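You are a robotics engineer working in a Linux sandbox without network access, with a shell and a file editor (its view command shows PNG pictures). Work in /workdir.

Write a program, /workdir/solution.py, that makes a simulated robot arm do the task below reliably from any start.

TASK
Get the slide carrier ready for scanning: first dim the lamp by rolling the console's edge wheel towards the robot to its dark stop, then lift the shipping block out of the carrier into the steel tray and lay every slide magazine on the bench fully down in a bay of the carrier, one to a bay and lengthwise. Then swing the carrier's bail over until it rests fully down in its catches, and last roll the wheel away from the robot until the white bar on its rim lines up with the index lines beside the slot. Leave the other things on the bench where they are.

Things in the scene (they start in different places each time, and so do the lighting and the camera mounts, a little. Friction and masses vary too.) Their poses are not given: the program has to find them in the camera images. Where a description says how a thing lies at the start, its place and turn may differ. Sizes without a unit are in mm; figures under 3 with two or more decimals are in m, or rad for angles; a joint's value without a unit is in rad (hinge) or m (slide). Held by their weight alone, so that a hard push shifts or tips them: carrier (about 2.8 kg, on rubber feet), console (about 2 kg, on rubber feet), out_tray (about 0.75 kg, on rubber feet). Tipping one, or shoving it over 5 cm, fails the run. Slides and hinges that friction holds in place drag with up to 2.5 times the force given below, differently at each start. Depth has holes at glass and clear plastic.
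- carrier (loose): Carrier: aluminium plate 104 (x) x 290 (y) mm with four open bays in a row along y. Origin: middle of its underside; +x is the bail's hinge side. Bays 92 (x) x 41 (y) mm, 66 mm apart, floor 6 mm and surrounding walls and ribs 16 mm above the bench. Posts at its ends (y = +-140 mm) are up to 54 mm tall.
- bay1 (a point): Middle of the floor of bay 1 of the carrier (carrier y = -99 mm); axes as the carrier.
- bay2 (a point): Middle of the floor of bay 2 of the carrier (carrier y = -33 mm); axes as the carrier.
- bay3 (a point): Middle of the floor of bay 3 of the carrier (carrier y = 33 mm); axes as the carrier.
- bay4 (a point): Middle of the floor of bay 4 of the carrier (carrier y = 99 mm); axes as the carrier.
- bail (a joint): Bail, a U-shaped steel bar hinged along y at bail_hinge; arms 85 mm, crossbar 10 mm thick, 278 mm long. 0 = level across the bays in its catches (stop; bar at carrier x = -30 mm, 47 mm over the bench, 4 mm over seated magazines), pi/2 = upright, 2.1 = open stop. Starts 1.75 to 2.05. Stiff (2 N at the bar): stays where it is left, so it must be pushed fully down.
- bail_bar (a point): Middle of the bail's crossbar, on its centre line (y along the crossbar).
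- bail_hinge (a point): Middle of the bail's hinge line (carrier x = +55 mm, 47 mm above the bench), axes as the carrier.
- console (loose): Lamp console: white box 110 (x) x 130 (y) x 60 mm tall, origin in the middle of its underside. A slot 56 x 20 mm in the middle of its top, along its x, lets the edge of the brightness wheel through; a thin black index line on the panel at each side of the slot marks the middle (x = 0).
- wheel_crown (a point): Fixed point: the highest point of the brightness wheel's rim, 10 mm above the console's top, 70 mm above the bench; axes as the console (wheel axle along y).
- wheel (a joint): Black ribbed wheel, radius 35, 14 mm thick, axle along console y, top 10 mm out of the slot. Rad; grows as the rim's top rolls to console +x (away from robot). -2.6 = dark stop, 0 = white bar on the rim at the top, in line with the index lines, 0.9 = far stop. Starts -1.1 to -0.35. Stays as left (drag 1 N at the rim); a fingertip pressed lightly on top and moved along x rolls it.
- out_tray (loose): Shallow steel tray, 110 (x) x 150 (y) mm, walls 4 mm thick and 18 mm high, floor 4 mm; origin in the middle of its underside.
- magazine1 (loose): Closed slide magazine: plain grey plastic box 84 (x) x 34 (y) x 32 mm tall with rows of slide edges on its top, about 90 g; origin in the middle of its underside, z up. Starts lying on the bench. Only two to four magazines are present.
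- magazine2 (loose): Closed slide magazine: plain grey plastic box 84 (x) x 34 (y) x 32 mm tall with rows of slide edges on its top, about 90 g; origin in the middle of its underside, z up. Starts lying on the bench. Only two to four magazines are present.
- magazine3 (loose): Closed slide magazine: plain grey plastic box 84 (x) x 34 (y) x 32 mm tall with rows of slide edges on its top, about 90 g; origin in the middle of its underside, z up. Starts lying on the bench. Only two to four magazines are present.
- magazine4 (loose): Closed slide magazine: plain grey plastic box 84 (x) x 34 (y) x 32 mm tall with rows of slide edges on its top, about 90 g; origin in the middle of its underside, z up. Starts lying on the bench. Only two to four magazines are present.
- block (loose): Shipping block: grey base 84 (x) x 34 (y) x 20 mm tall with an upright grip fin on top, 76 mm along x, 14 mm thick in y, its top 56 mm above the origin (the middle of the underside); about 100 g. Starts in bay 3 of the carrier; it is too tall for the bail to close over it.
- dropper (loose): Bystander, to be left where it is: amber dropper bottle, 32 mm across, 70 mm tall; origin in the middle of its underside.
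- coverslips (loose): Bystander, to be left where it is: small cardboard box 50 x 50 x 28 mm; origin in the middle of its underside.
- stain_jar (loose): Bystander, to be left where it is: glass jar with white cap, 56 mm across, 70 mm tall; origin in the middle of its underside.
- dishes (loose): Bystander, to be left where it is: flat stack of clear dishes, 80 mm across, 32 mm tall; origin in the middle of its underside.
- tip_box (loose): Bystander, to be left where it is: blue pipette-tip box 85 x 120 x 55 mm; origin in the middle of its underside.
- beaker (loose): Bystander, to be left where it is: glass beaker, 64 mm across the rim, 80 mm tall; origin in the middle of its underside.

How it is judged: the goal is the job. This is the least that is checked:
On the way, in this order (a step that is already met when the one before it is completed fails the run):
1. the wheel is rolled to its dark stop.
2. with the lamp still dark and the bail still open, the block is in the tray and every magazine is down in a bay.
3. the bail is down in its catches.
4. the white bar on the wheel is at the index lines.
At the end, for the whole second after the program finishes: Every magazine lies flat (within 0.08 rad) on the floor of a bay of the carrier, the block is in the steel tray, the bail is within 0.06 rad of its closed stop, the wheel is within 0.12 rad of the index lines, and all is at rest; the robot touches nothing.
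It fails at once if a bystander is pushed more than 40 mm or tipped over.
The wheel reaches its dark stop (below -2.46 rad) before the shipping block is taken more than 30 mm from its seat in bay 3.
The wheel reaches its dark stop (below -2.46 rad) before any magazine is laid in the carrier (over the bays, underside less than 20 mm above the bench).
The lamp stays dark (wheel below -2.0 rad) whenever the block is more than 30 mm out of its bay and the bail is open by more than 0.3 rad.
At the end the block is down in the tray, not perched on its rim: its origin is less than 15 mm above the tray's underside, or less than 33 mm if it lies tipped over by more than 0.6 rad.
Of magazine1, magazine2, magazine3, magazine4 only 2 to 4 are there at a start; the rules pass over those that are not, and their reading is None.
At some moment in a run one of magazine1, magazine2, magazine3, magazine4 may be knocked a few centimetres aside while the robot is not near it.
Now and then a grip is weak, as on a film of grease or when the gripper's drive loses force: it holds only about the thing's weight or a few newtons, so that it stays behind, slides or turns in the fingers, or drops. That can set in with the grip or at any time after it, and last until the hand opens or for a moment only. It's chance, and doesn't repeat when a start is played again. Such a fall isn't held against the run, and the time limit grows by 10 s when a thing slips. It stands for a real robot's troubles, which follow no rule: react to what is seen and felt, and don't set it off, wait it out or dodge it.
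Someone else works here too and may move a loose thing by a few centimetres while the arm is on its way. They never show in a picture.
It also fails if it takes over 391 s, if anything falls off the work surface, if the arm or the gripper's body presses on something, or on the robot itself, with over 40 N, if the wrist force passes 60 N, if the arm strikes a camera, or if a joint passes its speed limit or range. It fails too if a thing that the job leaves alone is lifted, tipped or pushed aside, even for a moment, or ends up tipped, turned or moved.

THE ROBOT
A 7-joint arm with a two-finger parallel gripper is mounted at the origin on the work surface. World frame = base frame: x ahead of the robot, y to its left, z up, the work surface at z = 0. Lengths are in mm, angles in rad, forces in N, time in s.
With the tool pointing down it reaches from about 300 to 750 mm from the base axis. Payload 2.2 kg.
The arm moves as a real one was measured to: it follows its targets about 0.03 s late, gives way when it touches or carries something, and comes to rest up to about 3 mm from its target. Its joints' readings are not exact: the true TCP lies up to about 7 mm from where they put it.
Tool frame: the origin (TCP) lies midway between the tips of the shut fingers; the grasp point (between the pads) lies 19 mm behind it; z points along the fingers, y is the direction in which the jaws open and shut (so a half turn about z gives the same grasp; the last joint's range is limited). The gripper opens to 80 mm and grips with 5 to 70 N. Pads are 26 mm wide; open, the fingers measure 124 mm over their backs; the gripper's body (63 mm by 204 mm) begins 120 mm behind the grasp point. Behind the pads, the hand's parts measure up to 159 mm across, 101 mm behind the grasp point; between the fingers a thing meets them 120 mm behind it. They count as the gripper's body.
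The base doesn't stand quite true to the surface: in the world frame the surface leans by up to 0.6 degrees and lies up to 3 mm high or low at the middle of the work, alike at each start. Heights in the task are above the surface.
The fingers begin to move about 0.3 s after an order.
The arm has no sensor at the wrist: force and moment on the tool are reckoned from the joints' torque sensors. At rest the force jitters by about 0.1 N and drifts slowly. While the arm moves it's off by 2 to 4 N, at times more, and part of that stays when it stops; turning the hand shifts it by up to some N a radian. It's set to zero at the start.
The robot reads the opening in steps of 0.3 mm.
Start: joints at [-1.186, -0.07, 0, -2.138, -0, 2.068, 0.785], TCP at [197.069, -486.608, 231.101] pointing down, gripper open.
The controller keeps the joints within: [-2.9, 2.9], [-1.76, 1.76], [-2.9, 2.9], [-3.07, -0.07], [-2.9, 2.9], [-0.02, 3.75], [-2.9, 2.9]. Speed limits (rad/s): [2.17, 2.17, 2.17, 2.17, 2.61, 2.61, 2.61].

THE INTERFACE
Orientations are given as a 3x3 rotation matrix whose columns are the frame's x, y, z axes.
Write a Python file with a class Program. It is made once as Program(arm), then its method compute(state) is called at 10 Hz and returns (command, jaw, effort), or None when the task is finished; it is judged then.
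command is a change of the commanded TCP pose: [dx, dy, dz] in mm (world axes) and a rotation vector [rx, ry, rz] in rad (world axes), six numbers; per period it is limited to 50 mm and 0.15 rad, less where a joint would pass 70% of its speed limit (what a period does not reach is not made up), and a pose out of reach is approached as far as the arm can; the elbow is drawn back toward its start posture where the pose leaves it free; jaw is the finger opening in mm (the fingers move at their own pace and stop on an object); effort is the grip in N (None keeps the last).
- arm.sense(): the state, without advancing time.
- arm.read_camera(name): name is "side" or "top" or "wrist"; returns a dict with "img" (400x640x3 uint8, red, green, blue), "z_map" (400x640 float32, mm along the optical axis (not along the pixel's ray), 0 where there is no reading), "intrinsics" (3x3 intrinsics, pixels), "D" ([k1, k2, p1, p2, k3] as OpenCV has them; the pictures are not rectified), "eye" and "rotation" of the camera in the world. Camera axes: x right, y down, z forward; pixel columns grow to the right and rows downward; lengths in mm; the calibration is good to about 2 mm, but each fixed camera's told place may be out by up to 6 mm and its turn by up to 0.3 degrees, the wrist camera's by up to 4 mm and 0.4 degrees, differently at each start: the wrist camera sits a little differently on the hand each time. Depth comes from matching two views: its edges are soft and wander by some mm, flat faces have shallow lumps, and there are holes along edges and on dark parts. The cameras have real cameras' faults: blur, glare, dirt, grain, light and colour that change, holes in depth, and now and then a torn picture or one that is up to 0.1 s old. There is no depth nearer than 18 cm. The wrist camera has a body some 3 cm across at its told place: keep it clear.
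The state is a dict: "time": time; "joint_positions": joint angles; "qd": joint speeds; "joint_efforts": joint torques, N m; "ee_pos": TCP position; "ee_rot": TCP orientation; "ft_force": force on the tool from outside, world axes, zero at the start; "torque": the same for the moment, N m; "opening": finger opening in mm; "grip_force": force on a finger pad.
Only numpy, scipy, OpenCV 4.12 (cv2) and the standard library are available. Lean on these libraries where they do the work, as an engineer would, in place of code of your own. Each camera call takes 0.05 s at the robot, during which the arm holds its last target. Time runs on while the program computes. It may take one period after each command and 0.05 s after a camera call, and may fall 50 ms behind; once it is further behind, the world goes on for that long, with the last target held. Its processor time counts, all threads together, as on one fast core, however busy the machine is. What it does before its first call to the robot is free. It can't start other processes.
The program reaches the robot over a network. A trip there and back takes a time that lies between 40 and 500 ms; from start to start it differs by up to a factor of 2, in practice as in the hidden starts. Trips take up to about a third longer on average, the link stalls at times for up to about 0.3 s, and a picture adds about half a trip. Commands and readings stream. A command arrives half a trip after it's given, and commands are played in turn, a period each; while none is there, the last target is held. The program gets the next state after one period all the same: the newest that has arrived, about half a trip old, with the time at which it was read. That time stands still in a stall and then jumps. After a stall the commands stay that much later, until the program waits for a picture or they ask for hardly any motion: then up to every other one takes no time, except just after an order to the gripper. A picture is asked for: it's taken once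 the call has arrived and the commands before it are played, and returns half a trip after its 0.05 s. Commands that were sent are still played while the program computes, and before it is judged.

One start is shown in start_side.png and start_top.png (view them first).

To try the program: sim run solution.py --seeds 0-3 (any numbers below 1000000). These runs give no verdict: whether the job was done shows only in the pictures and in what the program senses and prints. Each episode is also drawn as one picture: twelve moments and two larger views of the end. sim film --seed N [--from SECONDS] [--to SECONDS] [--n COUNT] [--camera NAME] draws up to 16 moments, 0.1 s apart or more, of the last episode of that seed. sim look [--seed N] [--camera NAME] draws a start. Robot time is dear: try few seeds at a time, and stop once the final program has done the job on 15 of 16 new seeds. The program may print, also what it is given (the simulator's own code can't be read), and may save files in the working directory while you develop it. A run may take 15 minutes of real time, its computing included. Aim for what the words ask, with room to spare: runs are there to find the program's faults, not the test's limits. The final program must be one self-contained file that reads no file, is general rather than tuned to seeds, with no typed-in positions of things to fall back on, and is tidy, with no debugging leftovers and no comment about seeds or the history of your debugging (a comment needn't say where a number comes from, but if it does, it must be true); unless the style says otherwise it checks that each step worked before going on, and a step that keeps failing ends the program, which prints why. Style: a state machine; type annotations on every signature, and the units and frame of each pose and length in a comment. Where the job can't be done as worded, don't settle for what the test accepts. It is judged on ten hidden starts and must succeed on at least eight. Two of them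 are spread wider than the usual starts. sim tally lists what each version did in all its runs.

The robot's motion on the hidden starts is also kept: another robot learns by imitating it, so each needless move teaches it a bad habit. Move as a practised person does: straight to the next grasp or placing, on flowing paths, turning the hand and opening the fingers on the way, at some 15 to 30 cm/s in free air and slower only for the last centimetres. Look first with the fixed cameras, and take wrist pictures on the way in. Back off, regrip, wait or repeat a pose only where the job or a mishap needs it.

View /workdir/start_side.png

View /workdir/start_top.png

```bash
cd /workdir; ls -la; sim --help; sim run --help; sim look --help; sim film --help; nproc; python3 -V; python3 -c "import scipy, numpy; print(scipy.__version__, numpy.__version__)"; pip list 2>/dev/null
```

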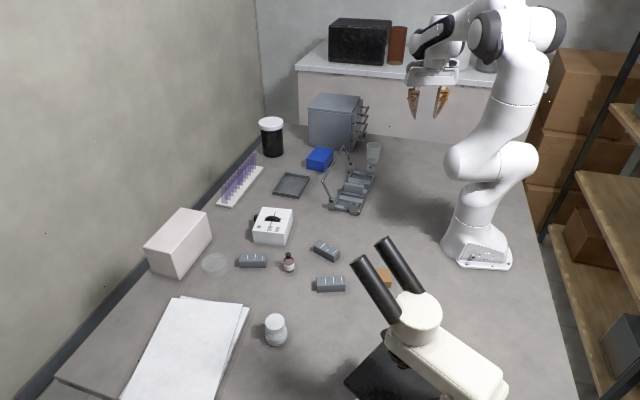

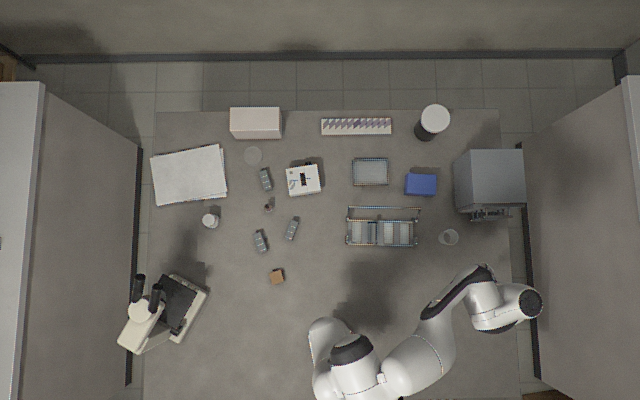

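```text
total 680
drwxr-xr-x  3 agent agent   4096 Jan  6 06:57 .
drwxr-xr-x 23 root  root    4096 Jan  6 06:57 ..
drwxr-xr-x  2 agent agent   4096 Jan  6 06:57 pics
-rw-r--r--  1 agent agent 304157 Jan  1  1970 start_side.png
-rw-r--r--  1 agent agent 376597 Jan  1  1970 start_top.png
usage: sim [-h] {run,look,film,tally} ...

positional arguments:
  {run,look,film,tally}

options:
  -h, --help            show this help message and exit
usage: sim run [-h] [--seeds SEEDS] [--film] program

positional arguments:
  program

options:
  -h, --help     show this help message and exit
  --seeds SEEDS
  --film
usage: sim look [-h] [--seed SEED] [--camera CAMERA]

options:
  -h, --help       show this help message and exit
  --seed SEED
  --camera CAMERA
usage: sim film [-h] [--seed SEED] [--from START] [--to STOP] [--n N]
                [--camera CAMERA]

options:
  -h, --help       show this help message and exit
  --seed SEED
  --from START
  --to STOP
  --n N
  --camera CAMERA
4
Python 3.13.15
1.16.1 2.3.5
```

```bash
cd /workdir; mkdir -p dev data; cat > dev/grab.py <<'EOF'
import numpy as np, pickle, time, os
class Program:
    def __init__(self, arm):
        self.arm=arm; self.n=0
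    def compute(self, s):
        d={'state':s}
        for c in ['top','side','wrist']:
            t0=self.arm.sense()['time']
            d[c]=self.arm.read_camera(c)
            print(c,t0,self.arm.sense()['time'])
        d['top2']=self.arm.read_camera('top')
        d['side2']=self.arm.read_camera('side')
        k=0
        while os.path.exists(f'/workdir/data/start{k}.pkl'): k+=1
        pickle.dump(d,open(f'/workdir/data/start{k}.pkl','wb'))
        print(k)
        if k==0:
            print(s)
            for c in ['top','side','wrist']:
                print(c,{k:v for k,v in d[c].items() if k not in('img','z_map')})
        return None
EOF
time sim run dev/grab.py --seeds 0-0; ls data pics; sim tally
```

```text
seed 0: ran (3.11 s)
  peaks (forces smoothed over 0.04 s; joint_speed as a share of its limit): {'wrist_N': 0.04, 'joint_speed': 0.0}
  printed:
    top 0.0 0.25
    side 0.25 0.625
    wrist 0.625 0.9833
    0
    {'time': 0.0, 'joint_positions': array([-1.18600857e+00, -7.08484976e-02,  2.00892816e-05, -2.13990285e+00,
            1.41421468e-06,  2.06771173e+00,  7.85015991e-01]), 'qd': array([-0.00063324, -0.00093172, -0.00057553, -0.00117304, -0.00031514,
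            0.00098429,  0.00059987]), 'joint_efforts': array([ 6.69677598e-02, -2.80814149e+01,  2.16771351e-02,  2.33514692e+01,
            5.59655680e-01,  2.63476514e+00, -7.10740941e-02]), 'ee_pos': array([ 196.7908688 , -485.90495539,  230.58674851]), 'ee_rot': array([[ 3.75365212e-01, -9.26876855e-01, -5.04158182e-04],
           [-9.26876019e-01, -3.75365550e-01,  1.24436365e-03],
           [-1.34261548e-03,  2.01304894e-07, -9.99999099e-01]]), 'ft_force': array([0., 0., 0.]), 'torque': array([-0.00168961, -0.0010929 , -0.00254144]), 'grip_force': 0.0, 'opening': 80.592}
    top {'intrinsics': array([[385.01666667,   0.        , 322.54444444],
           [  0.        , 385.13333333, 201.27222222],
           [  0.        ,   0.        ,   1.        ]]), 'D': array([ 5.900e-03, -4.444e-02, -1.500e-04, -7.000e-05,  3.001e-02]), 'eye': array([ 323.76807295,   27.12134254, 1602.5648814 ]), 'rotation': array([[-0.0073223 , -0.99040421,  0.1380068 ],
           [-0.99995841,  0.00650172, -0.00639575],
           [ 0.0054371 , -0.1380479 , -0.99041063]])}
    side {'intrinsics': array([[363.55      ,   0.        , 311.66666667],
           [  0.        , 362.60833333, 201.525     ],
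           [  0.        ,   0.        ,   1.        ]]), 'D': array([-0.05142,  0.05377, -0.00019,  0.00067, -0.01749]), 'eye': array([222.61151649, 969.64293095, 833.04801045]), 'rotation': array([[-0.94612028, -0.20505285,  0.25061872],
           [-0.32331018,  0.55496913, -0.76647231],
           [ 0.01808168, -0.80620258, -0.59136322]])}
    wrist {'intrinsics': array([[485. ,   0. , 310.5],
           [  0. , 485. , 179. ],
           [  0. ,   0. ,   1. ]]), 'D': array([ 0.16, -0.22,  0.  ,  0.  ,  0.  ]), 'eye': array([ 219.29217943, -560.28213456,  415.64866848]), 'rotation': array([[-9.26738556e-01, -3.62251982e-01, -9.96451185e-02],
           [-3.75706846e-01,  8.93632041e-01,  2.45491633e-01],
           [ 1.16240114e-04,  2.64943914e-01, -9.64263817e-01]])}
1 run
data:
start0.pkl

pics:
version 1, dev/grab.py: 1 runs, on seeds 0; peak wrist force 0 N, highest fall 0 mm, largest shift of a thing to be left alone 0 mm
The program as it stands hasn't run.

real	0m6.519s
user	0m0.027s
sys	0m0.004s
```

```bash
cd /workdir; sim run dev/grab.py --seeds 1-11 | grep -E "seed|top|side" | head -60; ls pics data; cat > dev/show.py <<'EOF'
import pickle,cv2,numpy as np,sys
D=[pickle.load(open(f'data/start{k}.pkl','rb')) for k in range(12)]
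for c in ['top','side']:
    ims=[d[c]['img'][...,::-1] for d in D]
    cv2.imwrite(f'pics/all_{c}.png',np.vstack([np.hstack(ims[i*3:i*3+3]) for i in range(4)]))
for d in D: print(d['top']['eye'].round(),d['side']['eye'].round(), d['state']['ee_pos'].round(), (d['state']['ee_rot'].T@(d['wrist']['eye']-d['state']['ee_pos'])).round(1))
EOF
python3 dev/show.py
```

```text
seed 1: ran (3.56 s)
    top 0.0 0.3083
    side 0.3083 0.7667
seed 2: ran (3.61 s)
    top 0.0 0.3167
    side 0.3167 0.7917
seed 3: ran (2.92 s)
    top 0.0 0.2417
    side 0.2417 0.55
seed 4: ran (3.01 s)
    top 0.0 0.2583
    side 0.2583 0.6
seed 5: ran (4.04 s)
    top 0.0 0.3833
    side 0.3833 0.9083
seed 6: ran (3.27 s)
    top 0.0 0.275
    side 0.275 0.6667
seed 7: ran (3.51 s)
    top 0.0 0.3
    side 0.3 0.7417
seed 8: ran (3.63 s)
    top 0.0 0.35
    side 0.35 0.8167
seed 9: ran (3.04 s)
    top 0.0 0.25
    side 0.25 0.6
seed 10: ran (4.03 s)
    top 0.0 0.375
    side 0.375 0.9083
seed 11: ran (3.13 s)
    top 0.0 0.2583
    side 0.2583 0.625
data:
start0.pkl
start1.pkl
start10.pkl
start11.pkl
start2.pkl
start3.pkl
start4.pkl
start5.pkl
start6.pkl
start7.pkl
start8.pkl
start9.pkl

pics:
[ 324.   27. 1603.] [223. 970. 833.] [ 197. -486.  231.] [  77.1    7.1 -185.2]
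[ 331.   38. 1630.] [202. 994. 834.] [ 197. -486.  231.] [  77.1    7.1 -185.2]
[ 306.   38. 1624.] [222. 984. 847.] [ 197. -486.  231.] [  77.1    7.1 -185.2]
[ 318.   55. 1629.] [218. 988. 869.] [ 197. -486.  231.] [  77.1    7.1 -185.2]
[ 307.   25. 1627.] [238. 957. 862.] [ 197. -486.  231.] [  77.1    7.1 -185.2]
[ 343.   24. 1617.] [223. 970. 846.] [ 197. -486.  231.] [  77.1    7.1 -185.2]
[ 316.   50. 1615.] [205. 981. 853.] [ 197. -486.  231.] [  77.1    7.1 -185.2]
[ 303.   28. 1608.] [204. 965. 854.] [ 197. -486.  231.] [  77.1    7.1 -185.2]
[ 338.   46. 1619.] [237. 971. 872.] [ 197. -486.  231.] [  77.1    7.1 -185.2]
[ 317.   37. 1628.] [236. 986. 856.] [ 197. -486.  231.] [  77.1    7.1 -185.2]
[ 343.   28. 1634.] [240. 989. 872.] [ 197. -486.  231.] [  77.1    7.1 -185.2]
[ 313.   30. 1634.] [229. 968. 876.] [ 197. -486.  231.] [  77.1    7.1 -185.2]
```

View /workdir/pics/all_top.png

View /workdir/pics/all_side.png

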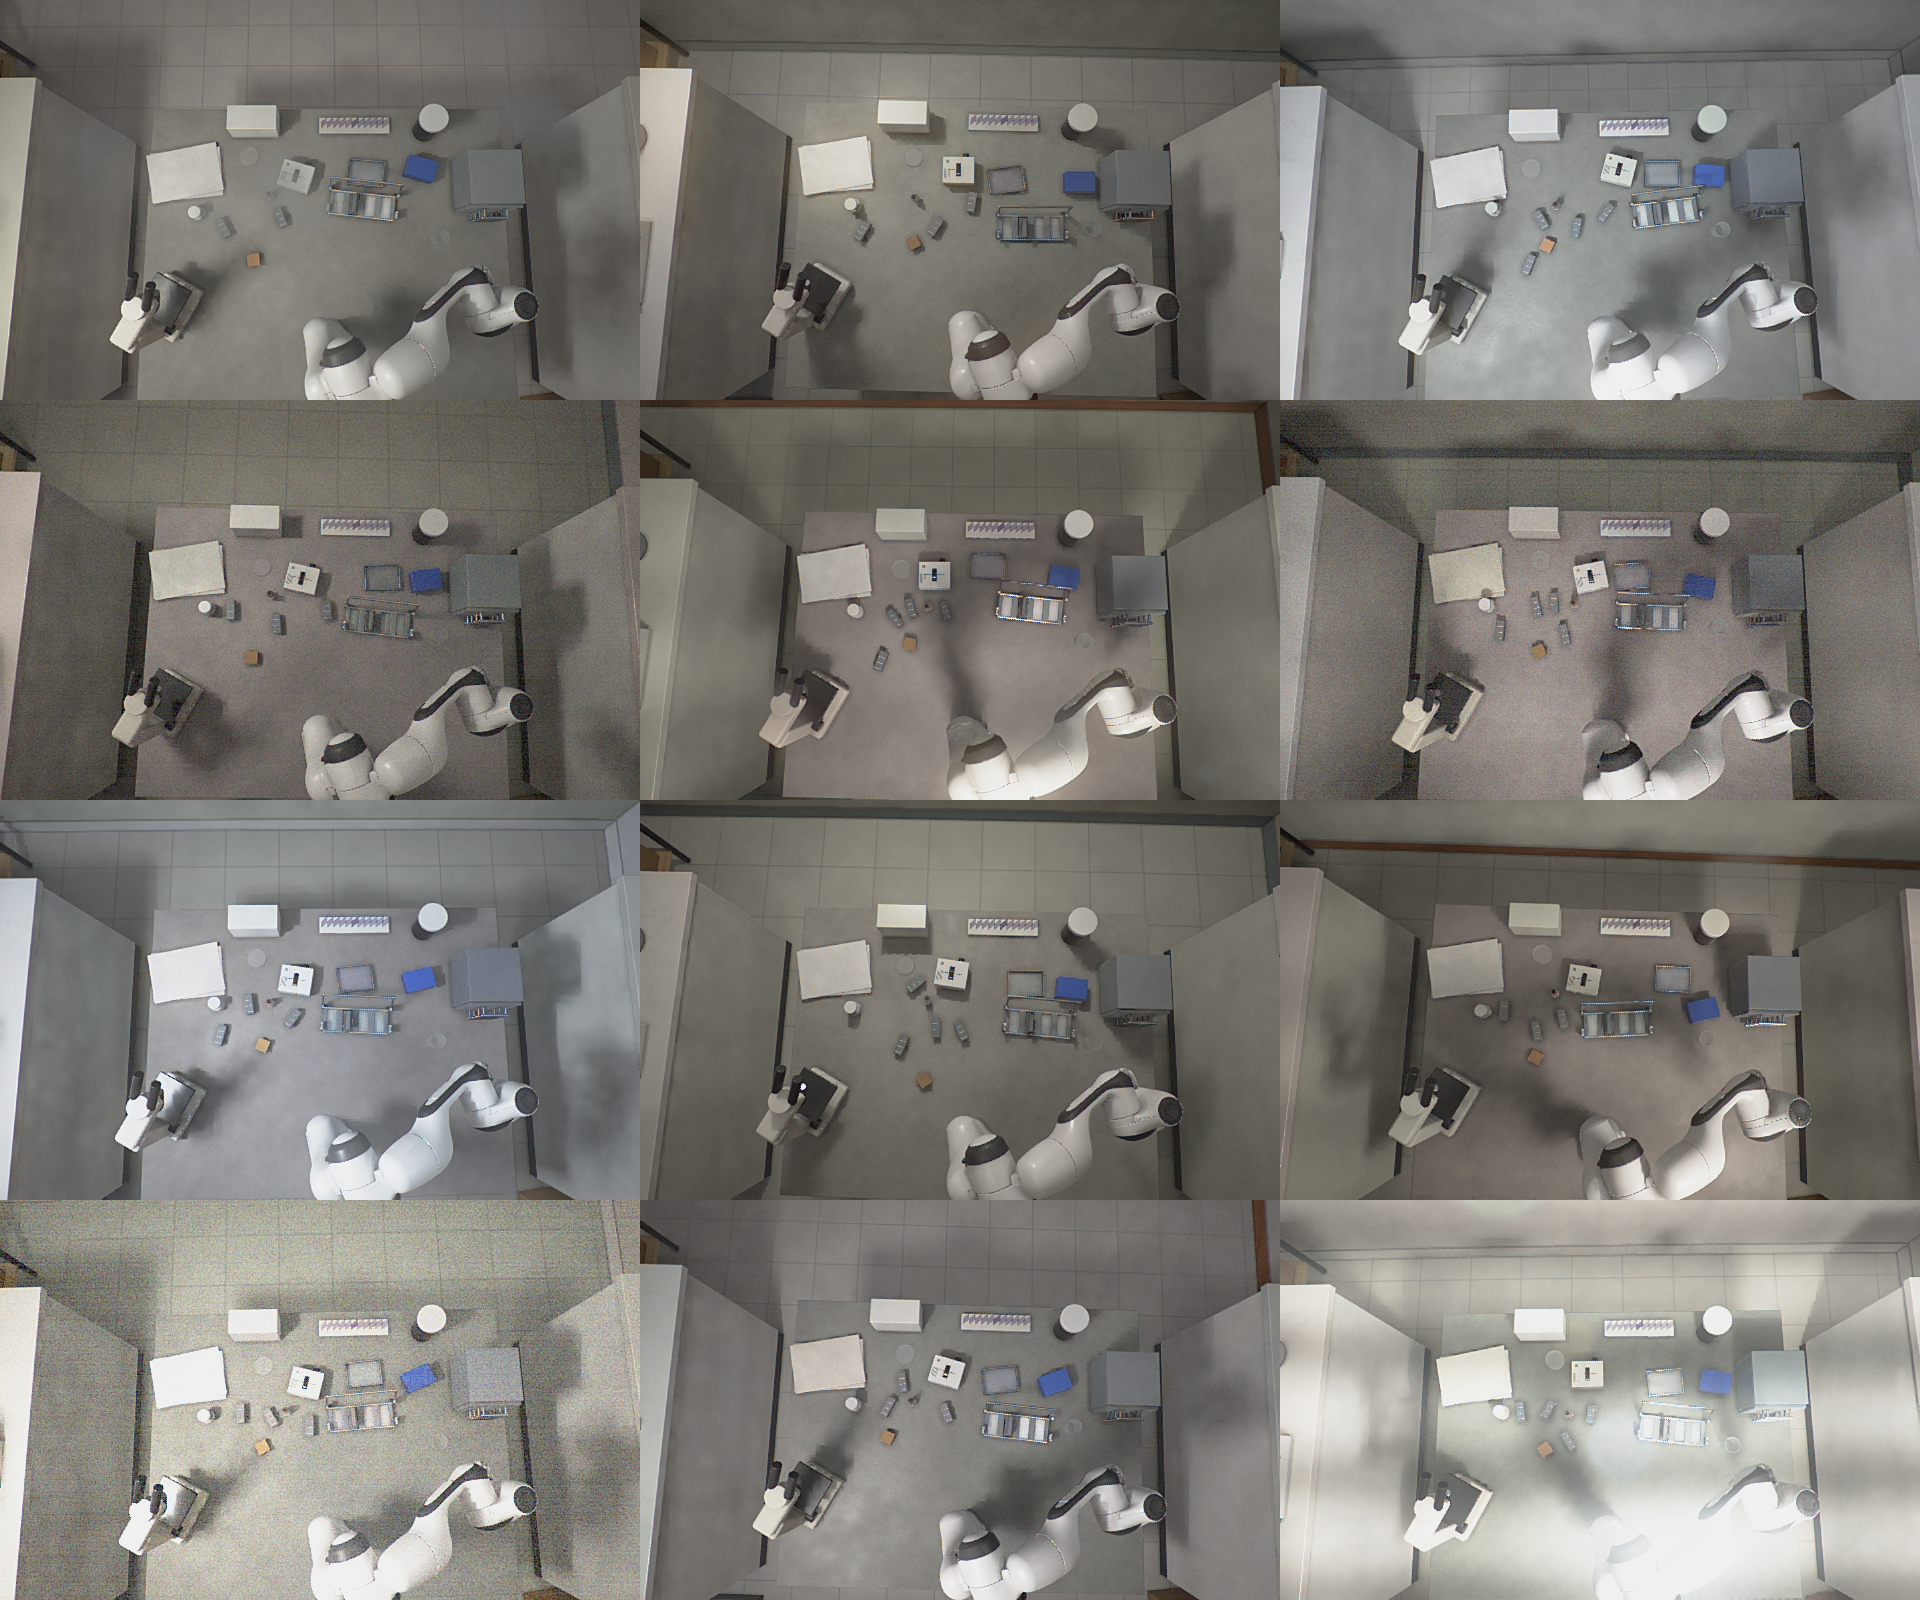

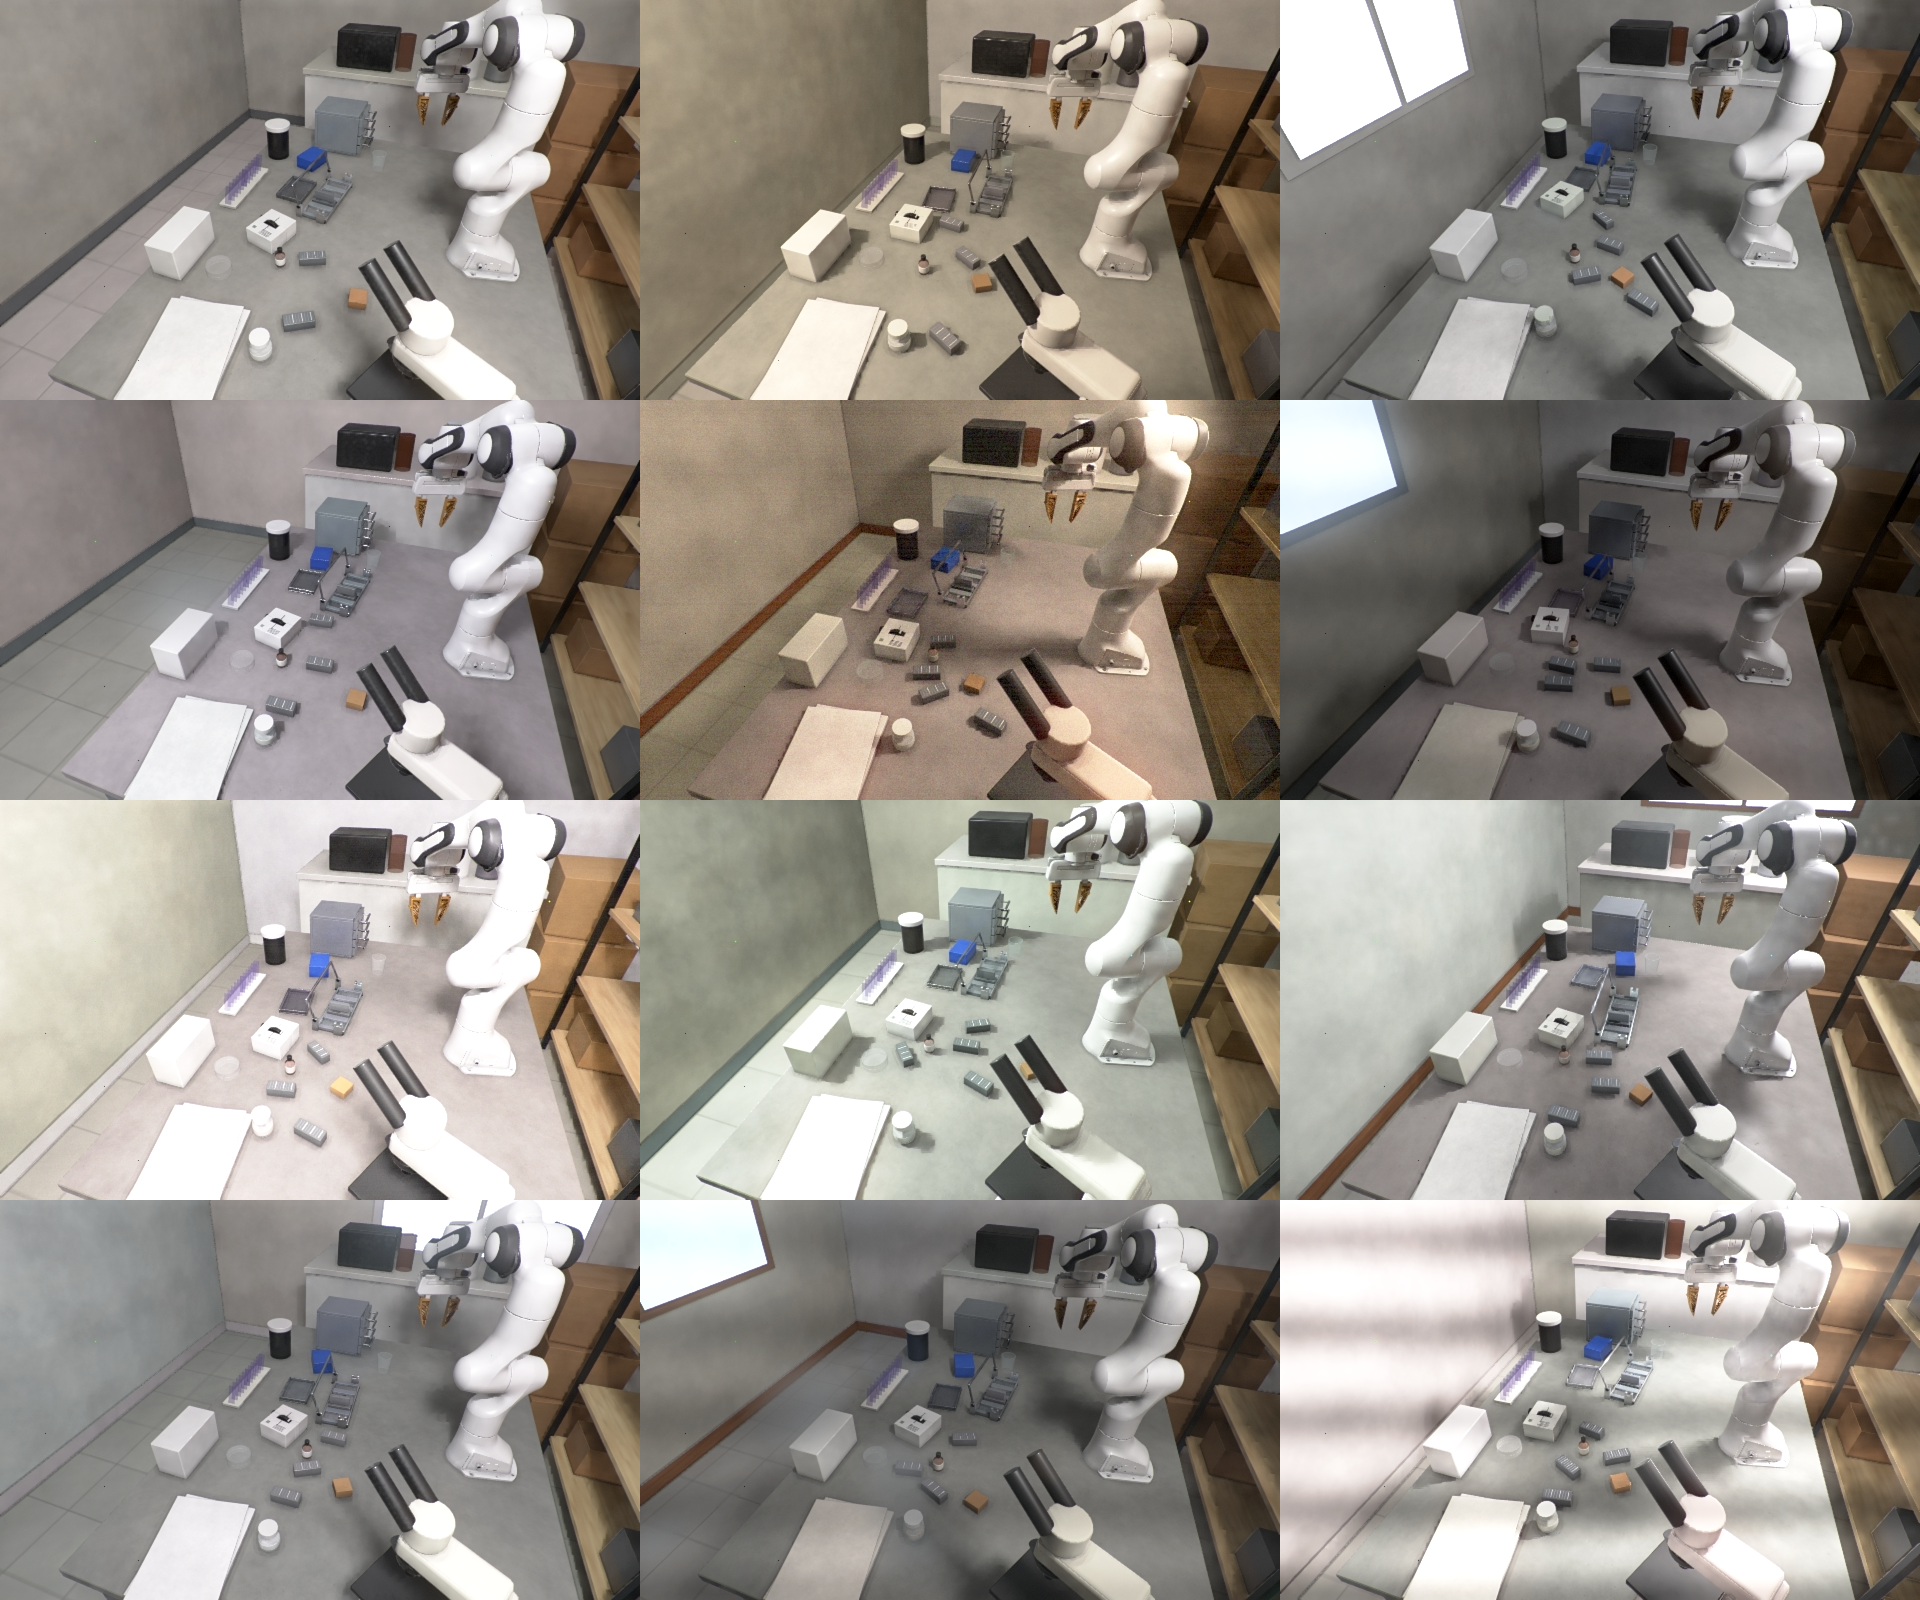

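```bash
cd /workdir; cat > dev/util.py <<'EOF'
import pickle,cv2,numpy as np
def rays(c):
    u,v=np.meshgrid(np.arange(640,dtype=np.float32),np.arange(400,dtype=np.float32))
    n=cv2.undistortPoints(np.stack([u,v],-1).reshape(-1,1,2),c['intrinsics'],c['D']).reshape(400,640,2)
    return np.concatenate([n,np.ones((400,640,1))],-1)
def cloud(c):
    P=(rays(c)*c['z_map'][...,None])@c['rotation'].T+c['eye']
    P[c['z_map']<=0]=np.nan
    return P
def proj(c,P):
    Q=(np.asarray(P,float).reshape(-1,3)-c['eye'])@c['rotation']
    return cv2.projectPoints(Q,np.zeros(3),np.zeros(3),c['intrinsics'],c['D'])[0].reshape(-1,2)
def cm(h,lo=-10,hi=90):
    im=cv2.applyColorMap((np.clip((np.nan_to_num(h,nan=lo)-lo)/(hi-lo),0,1)*255).astype(np.uint8),cv2.COLORMAP_TURBO)
    im[np.isnan(h)]=0
    return im
EOF
cat > dev/show2.py <<'EOF'
import sys; sys.path.insert(0,'dev')
from util import *
rows=[]
for k in [0,5,9,11]:
    d=pickle.load(open(f'data/start{k}.pkl','rb'))
    r=[]
    for c,(x0,y0) in [('top',(180,120)),('side',(170,130))]:
        P=cloud(d[c]); sl=np.s_[y0:y0+(170 if c=='top' else 230),x0:x0+(290 if c=='top' else 240)]
        for im in (d[c]['img'][...,::-1][sl],cm(P[...,2])[sl]):
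            r.append(cv2.resize(im,(int(im.shape[1]*400/im.shape[0]),400),interpolation=cv2.INTER_NEAREST))
    rows.append(np.hstack(r))
cv2.imwrite('pics/h.png',np.vstack(rows))
EOF
python3 dev/show2.py
```

View /workdir/pics/h.png

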